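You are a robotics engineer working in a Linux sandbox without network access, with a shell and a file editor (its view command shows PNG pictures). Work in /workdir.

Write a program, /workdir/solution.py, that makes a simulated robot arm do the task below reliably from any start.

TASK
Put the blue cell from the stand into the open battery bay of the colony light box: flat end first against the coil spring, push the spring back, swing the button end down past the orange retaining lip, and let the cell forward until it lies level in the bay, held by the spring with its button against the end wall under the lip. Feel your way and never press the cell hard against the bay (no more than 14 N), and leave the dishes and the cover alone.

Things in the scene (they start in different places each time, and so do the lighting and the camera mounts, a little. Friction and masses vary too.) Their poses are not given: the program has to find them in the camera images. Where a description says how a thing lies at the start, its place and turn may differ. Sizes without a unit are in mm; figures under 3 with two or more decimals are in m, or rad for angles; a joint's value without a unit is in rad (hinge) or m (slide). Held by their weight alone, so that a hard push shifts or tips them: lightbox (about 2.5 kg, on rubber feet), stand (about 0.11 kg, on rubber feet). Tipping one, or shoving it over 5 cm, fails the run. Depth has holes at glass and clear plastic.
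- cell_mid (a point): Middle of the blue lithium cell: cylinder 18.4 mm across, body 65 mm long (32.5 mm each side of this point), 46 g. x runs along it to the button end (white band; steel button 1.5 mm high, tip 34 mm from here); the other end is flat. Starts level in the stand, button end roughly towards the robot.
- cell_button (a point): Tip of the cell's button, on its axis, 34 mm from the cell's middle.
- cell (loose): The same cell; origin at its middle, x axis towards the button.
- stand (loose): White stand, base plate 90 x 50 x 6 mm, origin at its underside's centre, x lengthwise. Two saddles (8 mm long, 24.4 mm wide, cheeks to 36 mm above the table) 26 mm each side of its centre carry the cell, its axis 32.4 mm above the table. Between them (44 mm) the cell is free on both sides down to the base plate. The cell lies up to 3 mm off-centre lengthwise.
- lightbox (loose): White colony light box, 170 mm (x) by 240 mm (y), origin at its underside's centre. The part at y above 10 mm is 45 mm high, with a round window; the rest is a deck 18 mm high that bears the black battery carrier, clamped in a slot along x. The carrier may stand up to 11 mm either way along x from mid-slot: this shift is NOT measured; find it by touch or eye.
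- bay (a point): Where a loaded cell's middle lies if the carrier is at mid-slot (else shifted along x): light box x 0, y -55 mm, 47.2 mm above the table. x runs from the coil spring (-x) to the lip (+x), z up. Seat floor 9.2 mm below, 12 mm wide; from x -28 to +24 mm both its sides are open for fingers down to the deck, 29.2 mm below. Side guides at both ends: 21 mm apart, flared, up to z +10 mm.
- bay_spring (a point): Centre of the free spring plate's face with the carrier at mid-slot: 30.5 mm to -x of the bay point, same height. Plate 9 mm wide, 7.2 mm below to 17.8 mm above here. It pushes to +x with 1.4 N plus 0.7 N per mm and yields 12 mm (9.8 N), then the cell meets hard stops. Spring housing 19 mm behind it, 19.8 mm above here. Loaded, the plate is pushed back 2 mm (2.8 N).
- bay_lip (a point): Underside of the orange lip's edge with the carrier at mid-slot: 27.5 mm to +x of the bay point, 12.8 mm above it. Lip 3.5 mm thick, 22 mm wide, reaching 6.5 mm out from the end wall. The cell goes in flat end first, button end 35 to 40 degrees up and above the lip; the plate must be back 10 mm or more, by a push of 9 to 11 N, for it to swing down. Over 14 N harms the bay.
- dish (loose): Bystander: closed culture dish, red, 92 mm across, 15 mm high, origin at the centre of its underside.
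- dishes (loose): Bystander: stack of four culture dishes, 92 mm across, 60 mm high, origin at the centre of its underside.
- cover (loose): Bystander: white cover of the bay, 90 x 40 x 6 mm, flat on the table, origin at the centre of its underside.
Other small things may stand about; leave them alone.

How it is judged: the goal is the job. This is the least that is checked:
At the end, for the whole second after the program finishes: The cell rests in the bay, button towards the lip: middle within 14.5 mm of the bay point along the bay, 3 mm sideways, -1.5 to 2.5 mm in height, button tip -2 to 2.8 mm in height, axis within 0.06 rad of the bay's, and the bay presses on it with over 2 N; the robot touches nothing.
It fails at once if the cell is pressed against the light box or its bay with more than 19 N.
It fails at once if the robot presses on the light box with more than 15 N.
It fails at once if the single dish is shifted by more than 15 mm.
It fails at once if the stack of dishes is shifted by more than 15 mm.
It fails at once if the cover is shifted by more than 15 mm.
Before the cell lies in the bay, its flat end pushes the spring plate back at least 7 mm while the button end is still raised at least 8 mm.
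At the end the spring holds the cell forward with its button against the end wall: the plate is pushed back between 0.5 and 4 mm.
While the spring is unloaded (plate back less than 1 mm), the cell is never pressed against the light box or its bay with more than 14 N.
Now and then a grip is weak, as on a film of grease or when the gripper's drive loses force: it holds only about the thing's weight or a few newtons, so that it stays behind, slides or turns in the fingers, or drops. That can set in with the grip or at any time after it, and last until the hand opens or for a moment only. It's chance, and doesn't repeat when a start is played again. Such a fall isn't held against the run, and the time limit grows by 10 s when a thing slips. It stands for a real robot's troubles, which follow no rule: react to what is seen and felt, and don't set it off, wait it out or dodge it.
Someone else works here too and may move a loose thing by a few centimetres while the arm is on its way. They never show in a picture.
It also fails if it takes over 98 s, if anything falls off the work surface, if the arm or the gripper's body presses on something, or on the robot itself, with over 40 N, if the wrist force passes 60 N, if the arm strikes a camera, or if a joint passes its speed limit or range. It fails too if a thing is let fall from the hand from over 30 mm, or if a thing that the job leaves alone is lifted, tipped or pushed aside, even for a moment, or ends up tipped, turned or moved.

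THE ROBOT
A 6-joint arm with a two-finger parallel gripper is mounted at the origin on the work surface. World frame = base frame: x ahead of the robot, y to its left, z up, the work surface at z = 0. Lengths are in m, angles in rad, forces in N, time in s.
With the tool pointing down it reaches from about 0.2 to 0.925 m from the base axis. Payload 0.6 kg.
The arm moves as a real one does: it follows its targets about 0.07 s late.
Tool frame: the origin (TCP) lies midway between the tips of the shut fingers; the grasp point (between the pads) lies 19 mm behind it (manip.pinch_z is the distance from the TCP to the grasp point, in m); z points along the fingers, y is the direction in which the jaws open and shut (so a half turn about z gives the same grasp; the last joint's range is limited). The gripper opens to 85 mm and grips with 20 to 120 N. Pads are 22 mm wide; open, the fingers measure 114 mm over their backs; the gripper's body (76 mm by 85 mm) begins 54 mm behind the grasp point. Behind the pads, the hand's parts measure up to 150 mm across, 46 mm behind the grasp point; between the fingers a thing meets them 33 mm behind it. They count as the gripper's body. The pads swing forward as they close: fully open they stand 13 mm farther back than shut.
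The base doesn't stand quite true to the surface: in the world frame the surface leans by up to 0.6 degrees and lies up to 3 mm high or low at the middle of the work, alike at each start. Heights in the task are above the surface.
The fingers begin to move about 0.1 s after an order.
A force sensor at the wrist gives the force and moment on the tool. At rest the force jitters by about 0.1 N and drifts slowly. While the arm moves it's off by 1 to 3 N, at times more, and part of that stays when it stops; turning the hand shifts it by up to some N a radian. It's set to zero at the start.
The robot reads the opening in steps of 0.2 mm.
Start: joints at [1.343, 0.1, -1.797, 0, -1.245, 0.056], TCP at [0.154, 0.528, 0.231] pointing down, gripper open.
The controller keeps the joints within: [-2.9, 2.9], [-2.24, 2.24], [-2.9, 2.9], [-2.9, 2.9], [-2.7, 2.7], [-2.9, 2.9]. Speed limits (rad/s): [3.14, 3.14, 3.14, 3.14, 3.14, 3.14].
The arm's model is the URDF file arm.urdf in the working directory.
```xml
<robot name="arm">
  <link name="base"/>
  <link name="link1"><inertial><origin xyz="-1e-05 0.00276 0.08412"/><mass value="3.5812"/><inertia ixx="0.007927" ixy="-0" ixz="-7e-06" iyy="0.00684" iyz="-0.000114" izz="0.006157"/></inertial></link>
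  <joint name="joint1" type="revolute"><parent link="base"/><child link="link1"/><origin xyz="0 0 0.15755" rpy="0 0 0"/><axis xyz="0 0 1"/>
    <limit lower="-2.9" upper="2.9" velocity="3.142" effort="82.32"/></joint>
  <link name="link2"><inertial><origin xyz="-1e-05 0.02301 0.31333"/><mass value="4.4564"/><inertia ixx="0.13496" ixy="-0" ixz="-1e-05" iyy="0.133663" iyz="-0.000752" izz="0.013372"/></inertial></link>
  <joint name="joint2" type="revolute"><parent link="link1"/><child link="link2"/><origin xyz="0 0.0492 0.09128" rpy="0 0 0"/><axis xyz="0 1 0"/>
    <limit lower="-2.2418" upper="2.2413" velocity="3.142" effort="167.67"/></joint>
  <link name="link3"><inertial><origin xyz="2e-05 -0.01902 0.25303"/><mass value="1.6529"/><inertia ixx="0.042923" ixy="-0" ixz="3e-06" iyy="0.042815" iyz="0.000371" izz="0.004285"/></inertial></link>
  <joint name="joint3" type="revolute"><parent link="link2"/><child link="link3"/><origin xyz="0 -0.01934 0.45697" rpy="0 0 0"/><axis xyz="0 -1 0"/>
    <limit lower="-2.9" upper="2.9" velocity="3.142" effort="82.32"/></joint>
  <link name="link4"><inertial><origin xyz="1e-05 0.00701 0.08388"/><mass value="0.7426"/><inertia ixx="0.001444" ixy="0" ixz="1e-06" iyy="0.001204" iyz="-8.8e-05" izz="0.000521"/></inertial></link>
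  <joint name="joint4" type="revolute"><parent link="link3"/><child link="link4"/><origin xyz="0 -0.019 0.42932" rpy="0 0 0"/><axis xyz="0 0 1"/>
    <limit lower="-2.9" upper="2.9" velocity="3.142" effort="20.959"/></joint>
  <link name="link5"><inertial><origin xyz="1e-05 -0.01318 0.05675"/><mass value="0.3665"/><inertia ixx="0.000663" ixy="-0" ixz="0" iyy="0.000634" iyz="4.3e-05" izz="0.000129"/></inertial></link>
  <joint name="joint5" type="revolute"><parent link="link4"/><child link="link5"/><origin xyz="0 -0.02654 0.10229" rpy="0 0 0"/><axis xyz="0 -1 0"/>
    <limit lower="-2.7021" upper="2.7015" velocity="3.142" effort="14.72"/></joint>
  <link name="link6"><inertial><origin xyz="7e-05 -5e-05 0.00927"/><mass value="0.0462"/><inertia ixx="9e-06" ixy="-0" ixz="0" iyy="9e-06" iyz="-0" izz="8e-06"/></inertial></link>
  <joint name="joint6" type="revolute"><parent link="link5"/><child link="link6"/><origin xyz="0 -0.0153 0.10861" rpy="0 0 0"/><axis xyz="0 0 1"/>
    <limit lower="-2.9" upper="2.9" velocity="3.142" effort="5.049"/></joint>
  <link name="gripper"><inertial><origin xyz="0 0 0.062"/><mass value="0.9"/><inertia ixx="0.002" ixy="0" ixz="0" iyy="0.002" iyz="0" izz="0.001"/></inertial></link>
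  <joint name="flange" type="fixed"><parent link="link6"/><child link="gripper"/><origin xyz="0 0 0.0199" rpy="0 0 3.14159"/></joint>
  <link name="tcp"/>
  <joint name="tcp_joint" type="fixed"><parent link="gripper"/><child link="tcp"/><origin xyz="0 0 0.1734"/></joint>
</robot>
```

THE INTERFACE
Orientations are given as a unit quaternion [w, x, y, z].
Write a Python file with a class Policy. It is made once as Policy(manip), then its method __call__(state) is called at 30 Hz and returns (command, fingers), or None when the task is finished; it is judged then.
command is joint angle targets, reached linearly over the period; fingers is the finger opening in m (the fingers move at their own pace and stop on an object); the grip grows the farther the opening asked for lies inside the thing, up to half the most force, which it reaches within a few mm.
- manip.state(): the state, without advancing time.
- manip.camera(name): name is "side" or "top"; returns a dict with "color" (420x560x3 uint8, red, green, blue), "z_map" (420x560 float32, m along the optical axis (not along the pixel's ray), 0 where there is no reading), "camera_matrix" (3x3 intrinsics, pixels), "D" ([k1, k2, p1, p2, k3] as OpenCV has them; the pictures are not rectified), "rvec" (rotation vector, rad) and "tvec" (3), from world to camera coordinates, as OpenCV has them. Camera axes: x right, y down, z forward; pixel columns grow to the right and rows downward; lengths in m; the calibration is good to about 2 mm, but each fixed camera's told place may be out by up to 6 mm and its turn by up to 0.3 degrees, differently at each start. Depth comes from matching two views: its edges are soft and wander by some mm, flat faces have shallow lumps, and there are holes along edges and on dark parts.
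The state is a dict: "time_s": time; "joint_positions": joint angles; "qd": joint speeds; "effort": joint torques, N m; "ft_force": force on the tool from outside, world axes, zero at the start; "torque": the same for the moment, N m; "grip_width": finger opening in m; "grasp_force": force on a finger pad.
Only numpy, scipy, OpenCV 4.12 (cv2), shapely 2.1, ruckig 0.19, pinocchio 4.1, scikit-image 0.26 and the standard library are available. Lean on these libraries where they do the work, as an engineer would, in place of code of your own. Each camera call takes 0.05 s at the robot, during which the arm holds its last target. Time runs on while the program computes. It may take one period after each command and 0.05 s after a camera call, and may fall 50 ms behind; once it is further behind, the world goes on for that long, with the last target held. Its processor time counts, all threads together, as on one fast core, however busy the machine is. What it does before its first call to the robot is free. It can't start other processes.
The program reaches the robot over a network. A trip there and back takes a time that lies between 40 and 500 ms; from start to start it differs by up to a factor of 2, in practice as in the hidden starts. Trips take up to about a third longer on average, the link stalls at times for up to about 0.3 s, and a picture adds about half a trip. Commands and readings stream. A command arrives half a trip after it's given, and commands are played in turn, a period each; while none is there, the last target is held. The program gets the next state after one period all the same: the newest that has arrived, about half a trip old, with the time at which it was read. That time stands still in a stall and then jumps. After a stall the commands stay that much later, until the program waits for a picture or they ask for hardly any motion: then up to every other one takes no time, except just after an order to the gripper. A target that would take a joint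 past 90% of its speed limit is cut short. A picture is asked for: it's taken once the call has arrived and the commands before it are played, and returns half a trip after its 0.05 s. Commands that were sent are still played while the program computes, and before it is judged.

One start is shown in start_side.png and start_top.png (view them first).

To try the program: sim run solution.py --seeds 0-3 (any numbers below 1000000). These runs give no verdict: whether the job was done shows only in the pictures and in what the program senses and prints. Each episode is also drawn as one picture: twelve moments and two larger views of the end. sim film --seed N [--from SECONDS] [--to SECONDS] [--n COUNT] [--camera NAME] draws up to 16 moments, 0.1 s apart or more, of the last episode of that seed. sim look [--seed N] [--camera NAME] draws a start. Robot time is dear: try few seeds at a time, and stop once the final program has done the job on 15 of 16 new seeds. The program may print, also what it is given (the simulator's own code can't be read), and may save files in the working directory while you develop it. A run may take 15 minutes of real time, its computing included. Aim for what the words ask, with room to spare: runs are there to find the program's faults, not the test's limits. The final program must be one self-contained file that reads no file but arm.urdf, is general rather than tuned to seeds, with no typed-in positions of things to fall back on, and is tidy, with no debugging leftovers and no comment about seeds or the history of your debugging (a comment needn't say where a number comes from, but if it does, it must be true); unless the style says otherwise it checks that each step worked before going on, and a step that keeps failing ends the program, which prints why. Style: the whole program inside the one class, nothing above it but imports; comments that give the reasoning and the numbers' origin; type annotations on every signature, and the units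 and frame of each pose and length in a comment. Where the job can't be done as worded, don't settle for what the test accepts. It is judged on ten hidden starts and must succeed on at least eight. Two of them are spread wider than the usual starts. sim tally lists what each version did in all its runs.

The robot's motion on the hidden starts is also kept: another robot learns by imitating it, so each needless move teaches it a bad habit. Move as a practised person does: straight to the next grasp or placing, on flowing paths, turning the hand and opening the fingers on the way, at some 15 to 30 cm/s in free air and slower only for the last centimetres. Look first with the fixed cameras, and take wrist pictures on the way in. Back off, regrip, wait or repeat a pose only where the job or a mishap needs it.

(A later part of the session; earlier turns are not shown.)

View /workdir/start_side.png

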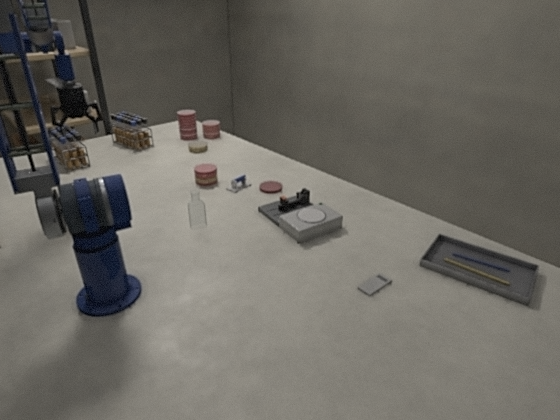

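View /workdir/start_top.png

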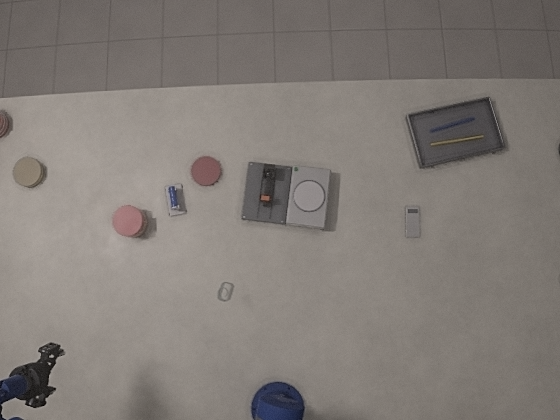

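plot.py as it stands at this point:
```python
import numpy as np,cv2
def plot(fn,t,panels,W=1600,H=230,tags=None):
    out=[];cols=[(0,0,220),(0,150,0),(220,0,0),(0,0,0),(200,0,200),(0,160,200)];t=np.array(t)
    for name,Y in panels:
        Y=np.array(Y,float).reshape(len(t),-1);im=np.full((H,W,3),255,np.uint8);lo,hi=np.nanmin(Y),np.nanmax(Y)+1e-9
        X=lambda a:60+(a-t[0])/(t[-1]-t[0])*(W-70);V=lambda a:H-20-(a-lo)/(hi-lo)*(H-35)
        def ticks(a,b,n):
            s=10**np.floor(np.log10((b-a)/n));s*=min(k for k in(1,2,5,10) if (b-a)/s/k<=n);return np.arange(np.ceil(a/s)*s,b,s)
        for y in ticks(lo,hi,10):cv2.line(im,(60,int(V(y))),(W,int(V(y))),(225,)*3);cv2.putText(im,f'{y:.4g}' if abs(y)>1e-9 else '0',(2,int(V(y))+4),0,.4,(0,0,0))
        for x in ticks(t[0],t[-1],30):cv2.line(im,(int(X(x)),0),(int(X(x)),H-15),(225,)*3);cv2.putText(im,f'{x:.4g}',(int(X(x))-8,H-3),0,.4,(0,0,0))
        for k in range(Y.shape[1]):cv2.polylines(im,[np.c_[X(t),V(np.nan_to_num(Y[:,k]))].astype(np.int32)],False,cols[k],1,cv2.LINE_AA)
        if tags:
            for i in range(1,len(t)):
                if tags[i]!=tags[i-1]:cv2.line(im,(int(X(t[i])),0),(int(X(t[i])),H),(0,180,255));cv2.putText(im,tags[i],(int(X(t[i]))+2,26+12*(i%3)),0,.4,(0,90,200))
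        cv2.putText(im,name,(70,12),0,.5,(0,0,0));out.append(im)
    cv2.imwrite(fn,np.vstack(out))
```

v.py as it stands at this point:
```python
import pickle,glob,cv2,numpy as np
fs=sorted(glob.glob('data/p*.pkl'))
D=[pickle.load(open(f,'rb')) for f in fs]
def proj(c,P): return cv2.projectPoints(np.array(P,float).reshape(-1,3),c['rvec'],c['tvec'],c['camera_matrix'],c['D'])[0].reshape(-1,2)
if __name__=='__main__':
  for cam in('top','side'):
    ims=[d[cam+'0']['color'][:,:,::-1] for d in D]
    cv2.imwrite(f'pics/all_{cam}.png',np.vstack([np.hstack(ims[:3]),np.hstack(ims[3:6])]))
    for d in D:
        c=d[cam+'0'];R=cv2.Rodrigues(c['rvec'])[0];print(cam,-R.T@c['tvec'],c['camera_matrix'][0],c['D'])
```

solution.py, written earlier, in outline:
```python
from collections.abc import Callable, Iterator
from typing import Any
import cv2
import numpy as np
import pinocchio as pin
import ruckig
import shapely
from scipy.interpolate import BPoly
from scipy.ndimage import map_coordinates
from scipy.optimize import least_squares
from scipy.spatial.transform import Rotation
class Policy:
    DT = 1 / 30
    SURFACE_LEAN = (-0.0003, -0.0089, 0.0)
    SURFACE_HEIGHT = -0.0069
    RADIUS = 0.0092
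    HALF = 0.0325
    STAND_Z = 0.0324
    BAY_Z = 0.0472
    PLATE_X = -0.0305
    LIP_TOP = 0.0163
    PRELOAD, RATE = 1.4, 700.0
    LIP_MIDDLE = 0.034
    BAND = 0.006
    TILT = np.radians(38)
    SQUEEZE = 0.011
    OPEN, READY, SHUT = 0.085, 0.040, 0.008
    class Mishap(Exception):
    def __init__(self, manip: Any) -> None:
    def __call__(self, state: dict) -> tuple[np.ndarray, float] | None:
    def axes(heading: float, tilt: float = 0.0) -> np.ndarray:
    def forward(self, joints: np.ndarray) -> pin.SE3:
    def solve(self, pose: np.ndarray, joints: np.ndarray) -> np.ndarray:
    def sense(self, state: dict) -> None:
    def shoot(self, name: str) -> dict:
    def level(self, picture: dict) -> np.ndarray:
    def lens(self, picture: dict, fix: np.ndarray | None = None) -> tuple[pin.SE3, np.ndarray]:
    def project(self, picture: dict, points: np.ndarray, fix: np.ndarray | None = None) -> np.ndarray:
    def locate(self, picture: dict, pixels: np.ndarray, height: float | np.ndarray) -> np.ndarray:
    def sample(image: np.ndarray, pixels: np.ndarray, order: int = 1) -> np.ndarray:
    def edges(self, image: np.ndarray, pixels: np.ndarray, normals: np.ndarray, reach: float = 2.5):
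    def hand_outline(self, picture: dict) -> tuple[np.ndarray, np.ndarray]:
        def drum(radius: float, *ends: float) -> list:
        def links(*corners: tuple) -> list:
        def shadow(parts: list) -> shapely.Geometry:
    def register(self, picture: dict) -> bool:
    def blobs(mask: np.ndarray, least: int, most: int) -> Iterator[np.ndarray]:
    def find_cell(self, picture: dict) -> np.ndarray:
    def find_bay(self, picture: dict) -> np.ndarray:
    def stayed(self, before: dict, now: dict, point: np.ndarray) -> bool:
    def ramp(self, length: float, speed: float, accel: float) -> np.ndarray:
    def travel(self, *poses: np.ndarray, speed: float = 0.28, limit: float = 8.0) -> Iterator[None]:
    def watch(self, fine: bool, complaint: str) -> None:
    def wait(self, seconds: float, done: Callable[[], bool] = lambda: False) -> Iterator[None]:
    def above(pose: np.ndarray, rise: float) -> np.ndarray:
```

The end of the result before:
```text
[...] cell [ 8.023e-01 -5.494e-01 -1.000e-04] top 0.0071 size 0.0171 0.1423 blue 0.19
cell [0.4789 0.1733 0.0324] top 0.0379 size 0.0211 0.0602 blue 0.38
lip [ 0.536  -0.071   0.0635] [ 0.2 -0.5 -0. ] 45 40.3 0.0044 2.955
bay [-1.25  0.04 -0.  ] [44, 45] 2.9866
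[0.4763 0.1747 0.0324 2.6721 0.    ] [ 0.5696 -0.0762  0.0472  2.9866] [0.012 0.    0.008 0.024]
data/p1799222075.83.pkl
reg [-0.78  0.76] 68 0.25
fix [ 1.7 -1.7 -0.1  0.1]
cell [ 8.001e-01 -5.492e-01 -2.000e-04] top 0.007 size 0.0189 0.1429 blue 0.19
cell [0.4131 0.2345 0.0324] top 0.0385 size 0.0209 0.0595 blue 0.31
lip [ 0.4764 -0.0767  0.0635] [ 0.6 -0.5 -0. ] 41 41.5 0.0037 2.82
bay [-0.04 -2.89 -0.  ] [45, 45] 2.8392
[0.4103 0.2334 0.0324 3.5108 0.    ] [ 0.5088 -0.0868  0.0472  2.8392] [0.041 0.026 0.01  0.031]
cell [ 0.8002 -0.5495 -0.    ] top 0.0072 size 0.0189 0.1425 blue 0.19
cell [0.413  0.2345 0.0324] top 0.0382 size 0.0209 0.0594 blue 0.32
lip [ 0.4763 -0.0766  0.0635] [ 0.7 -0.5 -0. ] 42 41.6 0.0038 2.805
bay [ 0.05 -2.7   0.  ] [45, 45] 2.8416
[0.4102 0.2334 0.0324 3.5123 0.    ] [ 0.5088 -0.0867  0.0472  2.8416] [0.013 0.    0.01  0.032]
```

```bash
cd /workdir; cat > go.sh <<'E'
#!/bin/bash
cat solution.py devtail.txt $2 > dev.py; sim run dev.py --seeds $1 2>&1 | tee -a runs.log
E
chmod +x go.sh; cat > a3.py <<'E'
import pickle,sys,glob,os,numpy as np;from plot import plot
f=sorted(glob.glob('data/r*.pkl'),key=os.path.getmtime)[-1] if len(sys.argv)<2 or sys.argv[1]=='-' else f'data/r{sys.argv[1]}.pkl'
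log,pics=pickle.load(open(f,'rb'))
L=[l for l in log if 'at' in l and np.abs(l['at'][:3]).max()<.055 and l['at'][2]<.03]
if len(sys.argv)>2:L=[l for l in log if 'at' in l and float(sys.argv[2])<l['time_s']<float(sys.argv[3])]
g=lambda k:np.array([l[k] for l in L])
plot('pics/p.png',g('time_s'),[('F',g('f')),('M',g('M')),('x',1e3*np.c_[g('at')[:,0],g('cmd')[:,0]]),('y,z-9.2',np.clip(1e3*np.c_[g('at')[:,1],g('cmd')[:,1],g('at')[:,2]-.0092,g('cmd')[:,2]-.0092],-4,5)),('tilt deg,width mm,grasp',np.c_[np.degrees(g('at')[:,3]),1e3*g('grip_width'),g('grasp_force')])],tags=list(g('tag')),H=260)
E
./go.sh 0; python3 a3.py
```

View /workdir/pics/p.png

```text
seed 0: ran (29.56 s, 0.3 s of it while the program computed)
  peaks (forces smoothed over 0.04 s; joint_speed as a share of its limit): {'wrist_N': 9.53, 'joint_speed': 0.23}
  printed:
    ID 23167.66
    reg [-1.51 -2.84] 40 0.19
    fix [-5.7 -3.5  0.3 -0. ]
    cell [ 8.033e-01 -5.486e-01 -2.000e-04] top 0.007 size 0.0195 0.1431 blue 0.19
    cell [0.5671 0.2546 0.0324] top 0.0391 size 0.0218 0.0608 blue 0.4
    lip [ 0.5516 -0.0609  0.0635] [ 0.3 -0.8 -0. ] 51 43.4 0.004 2.835
    bay [-0.41  0.21 -0.  ] [45, 45] 2.8003
    stayed 0.99 (16, 16)
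    reg [0.65 0.04] 44 0.09
    fix [-4.9 -2.1  2.7  1.3]
    cell [ 8.050e-01 -5.455e-01 -2.000e-04] top 0.007 size 0.0195 0.1428 blue 0.19
    cell [0.5672 0.2561 0.0324] top 0.0391 size 0.0218 0.0607 blue 0.4
    lip [ 0.5525 -0.0589  0.0635] [ 0.2 -1.1  0. ] 48 44.2 0.004 2.85
    bay [-0.53  0.29  0.  ] [45, 45] 2.8021
    grip 58.4493613243103 0.015128
    stayed 0.98 (16, 16)
    plate -0.001757968702625061 (array([-4.19211269e-02, -2.98159774e-05,  1.06545223e-02,  6.67236775e-01]), array([7.56752099, 0.06831714, 2.05129537]))
    cell [ 8.056e-01 -5.477e-01 -2.000e-04] top 0.007 size 0.0186 0.1394 blue 0.17
    cell [ 0.5905 -0.0711  0.047 ] top 0.0542 size 0.0215 0.0522 blue 0.39
seed 0 drawn, picture: /workdir/pics/film_9_0.png
1 run
```

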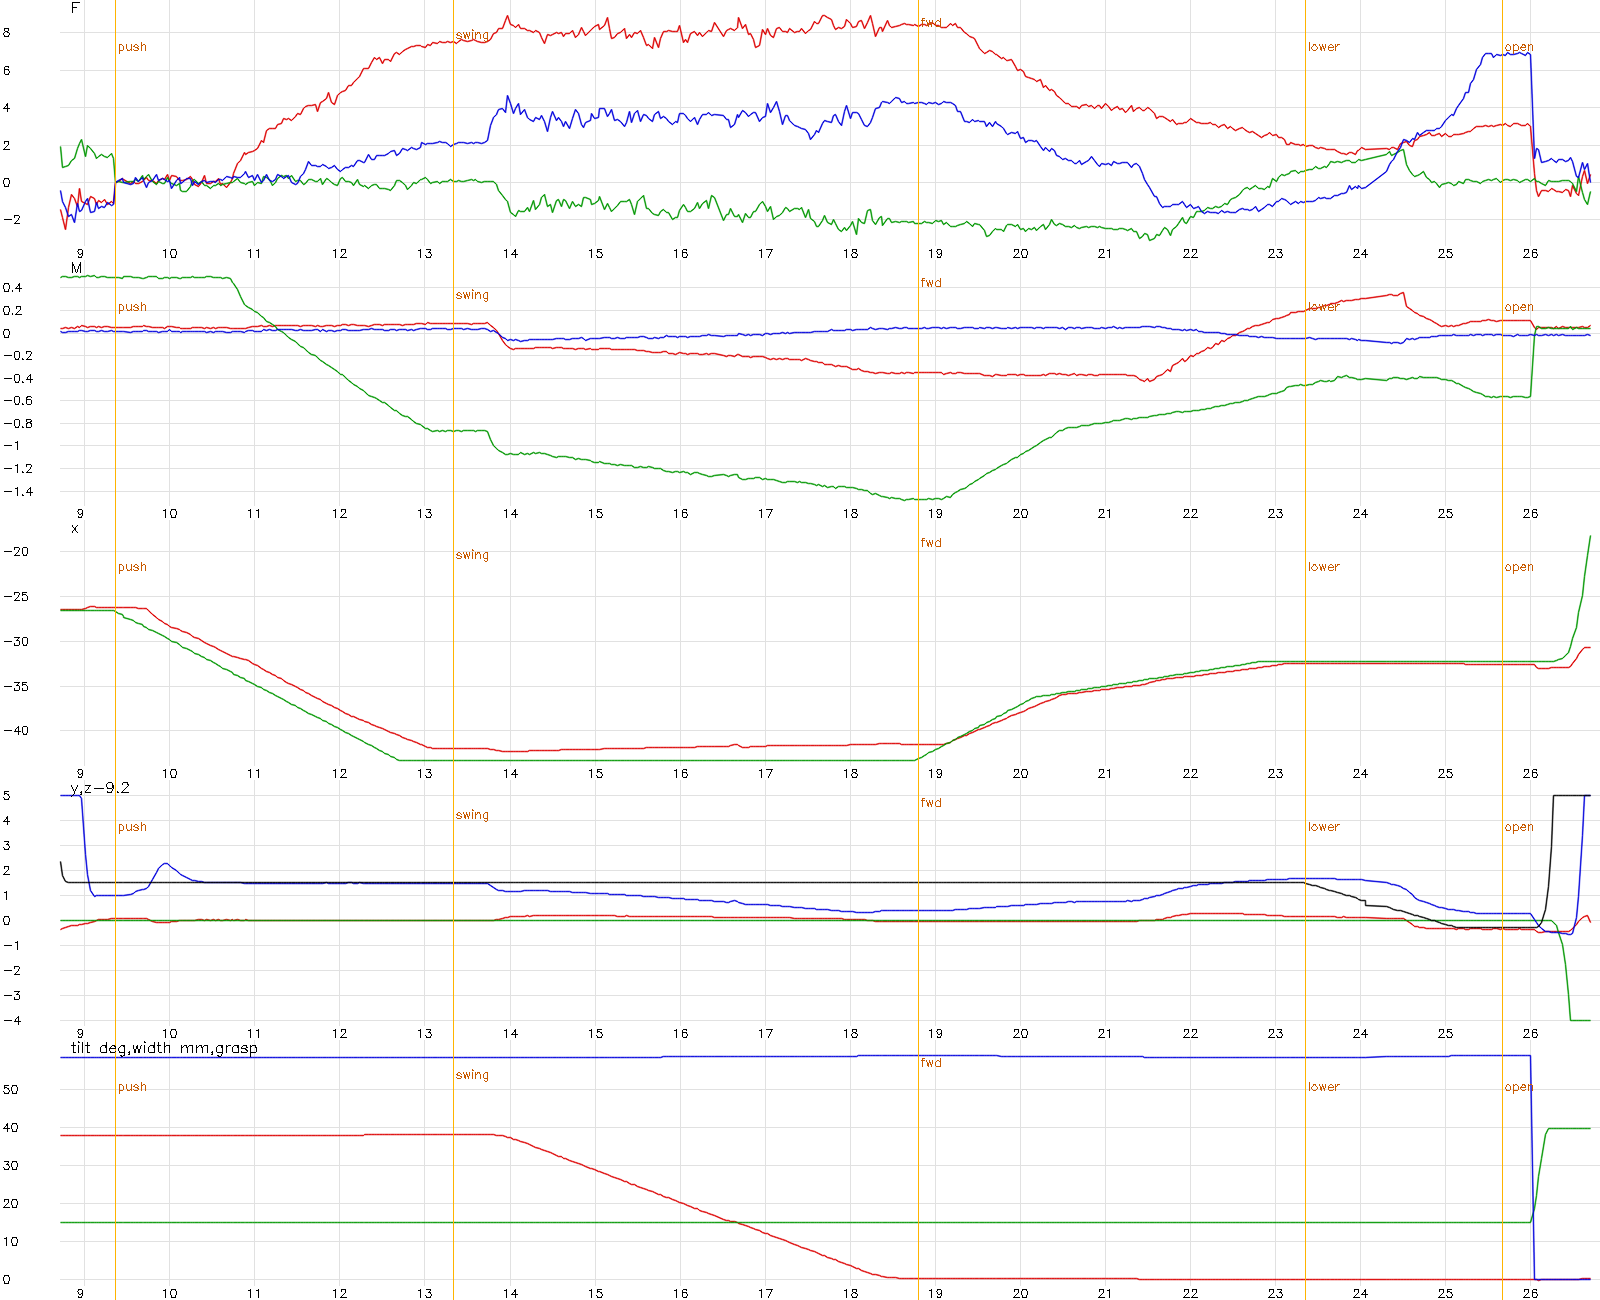

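```bash
cd /workdir; cat > a4.py <<'E'
import pickle,sys,glob,os,numpy as np,cv2
from v import proj
from solution import Policy
fs=[f'data/r{a}.pkl' for a in sys.argv[1:]] or sorted(glob.glob('data/r*.pkl'),key=os.path.getmtime)[-1:]
P=Policy(None);r=[]
for f in fs:
  log,pics=pickle.load(open(f,'rb'))
  for c in pics[2:]:
    p=P.forward(c['st']['joint_positions']).translation
    if c['name']=='top' and c['bay'] is not None and c['st']['time_s']>9:p=c['bay'][:3];s=5
    else:s=6
    u,v=proj(c,p)[0]
    im=cv2.warpAffine(c['color'][:,:,::-1],np.array([[s,0,200-s*u],[0,s,170-s*v]]),(400,400),flags=cv2.INTER_CUBIC);cv2.putText(im,f"{c['name']} {c['st']['time_s']:.1f}",(5,15),0,.5,(0,255,255));r.append(im)
r=r[:20]
while len(r)%5:r.append(r[0]*0)
cv2.imwrite('pics/q.png',np.vstack([np.hstack(r[i:i+5]) for i in range(0,len(r),5)]))
E
python3 a4.py
```

View /workdir/pics/q.png

View /workdir/pics/film_9_0.png

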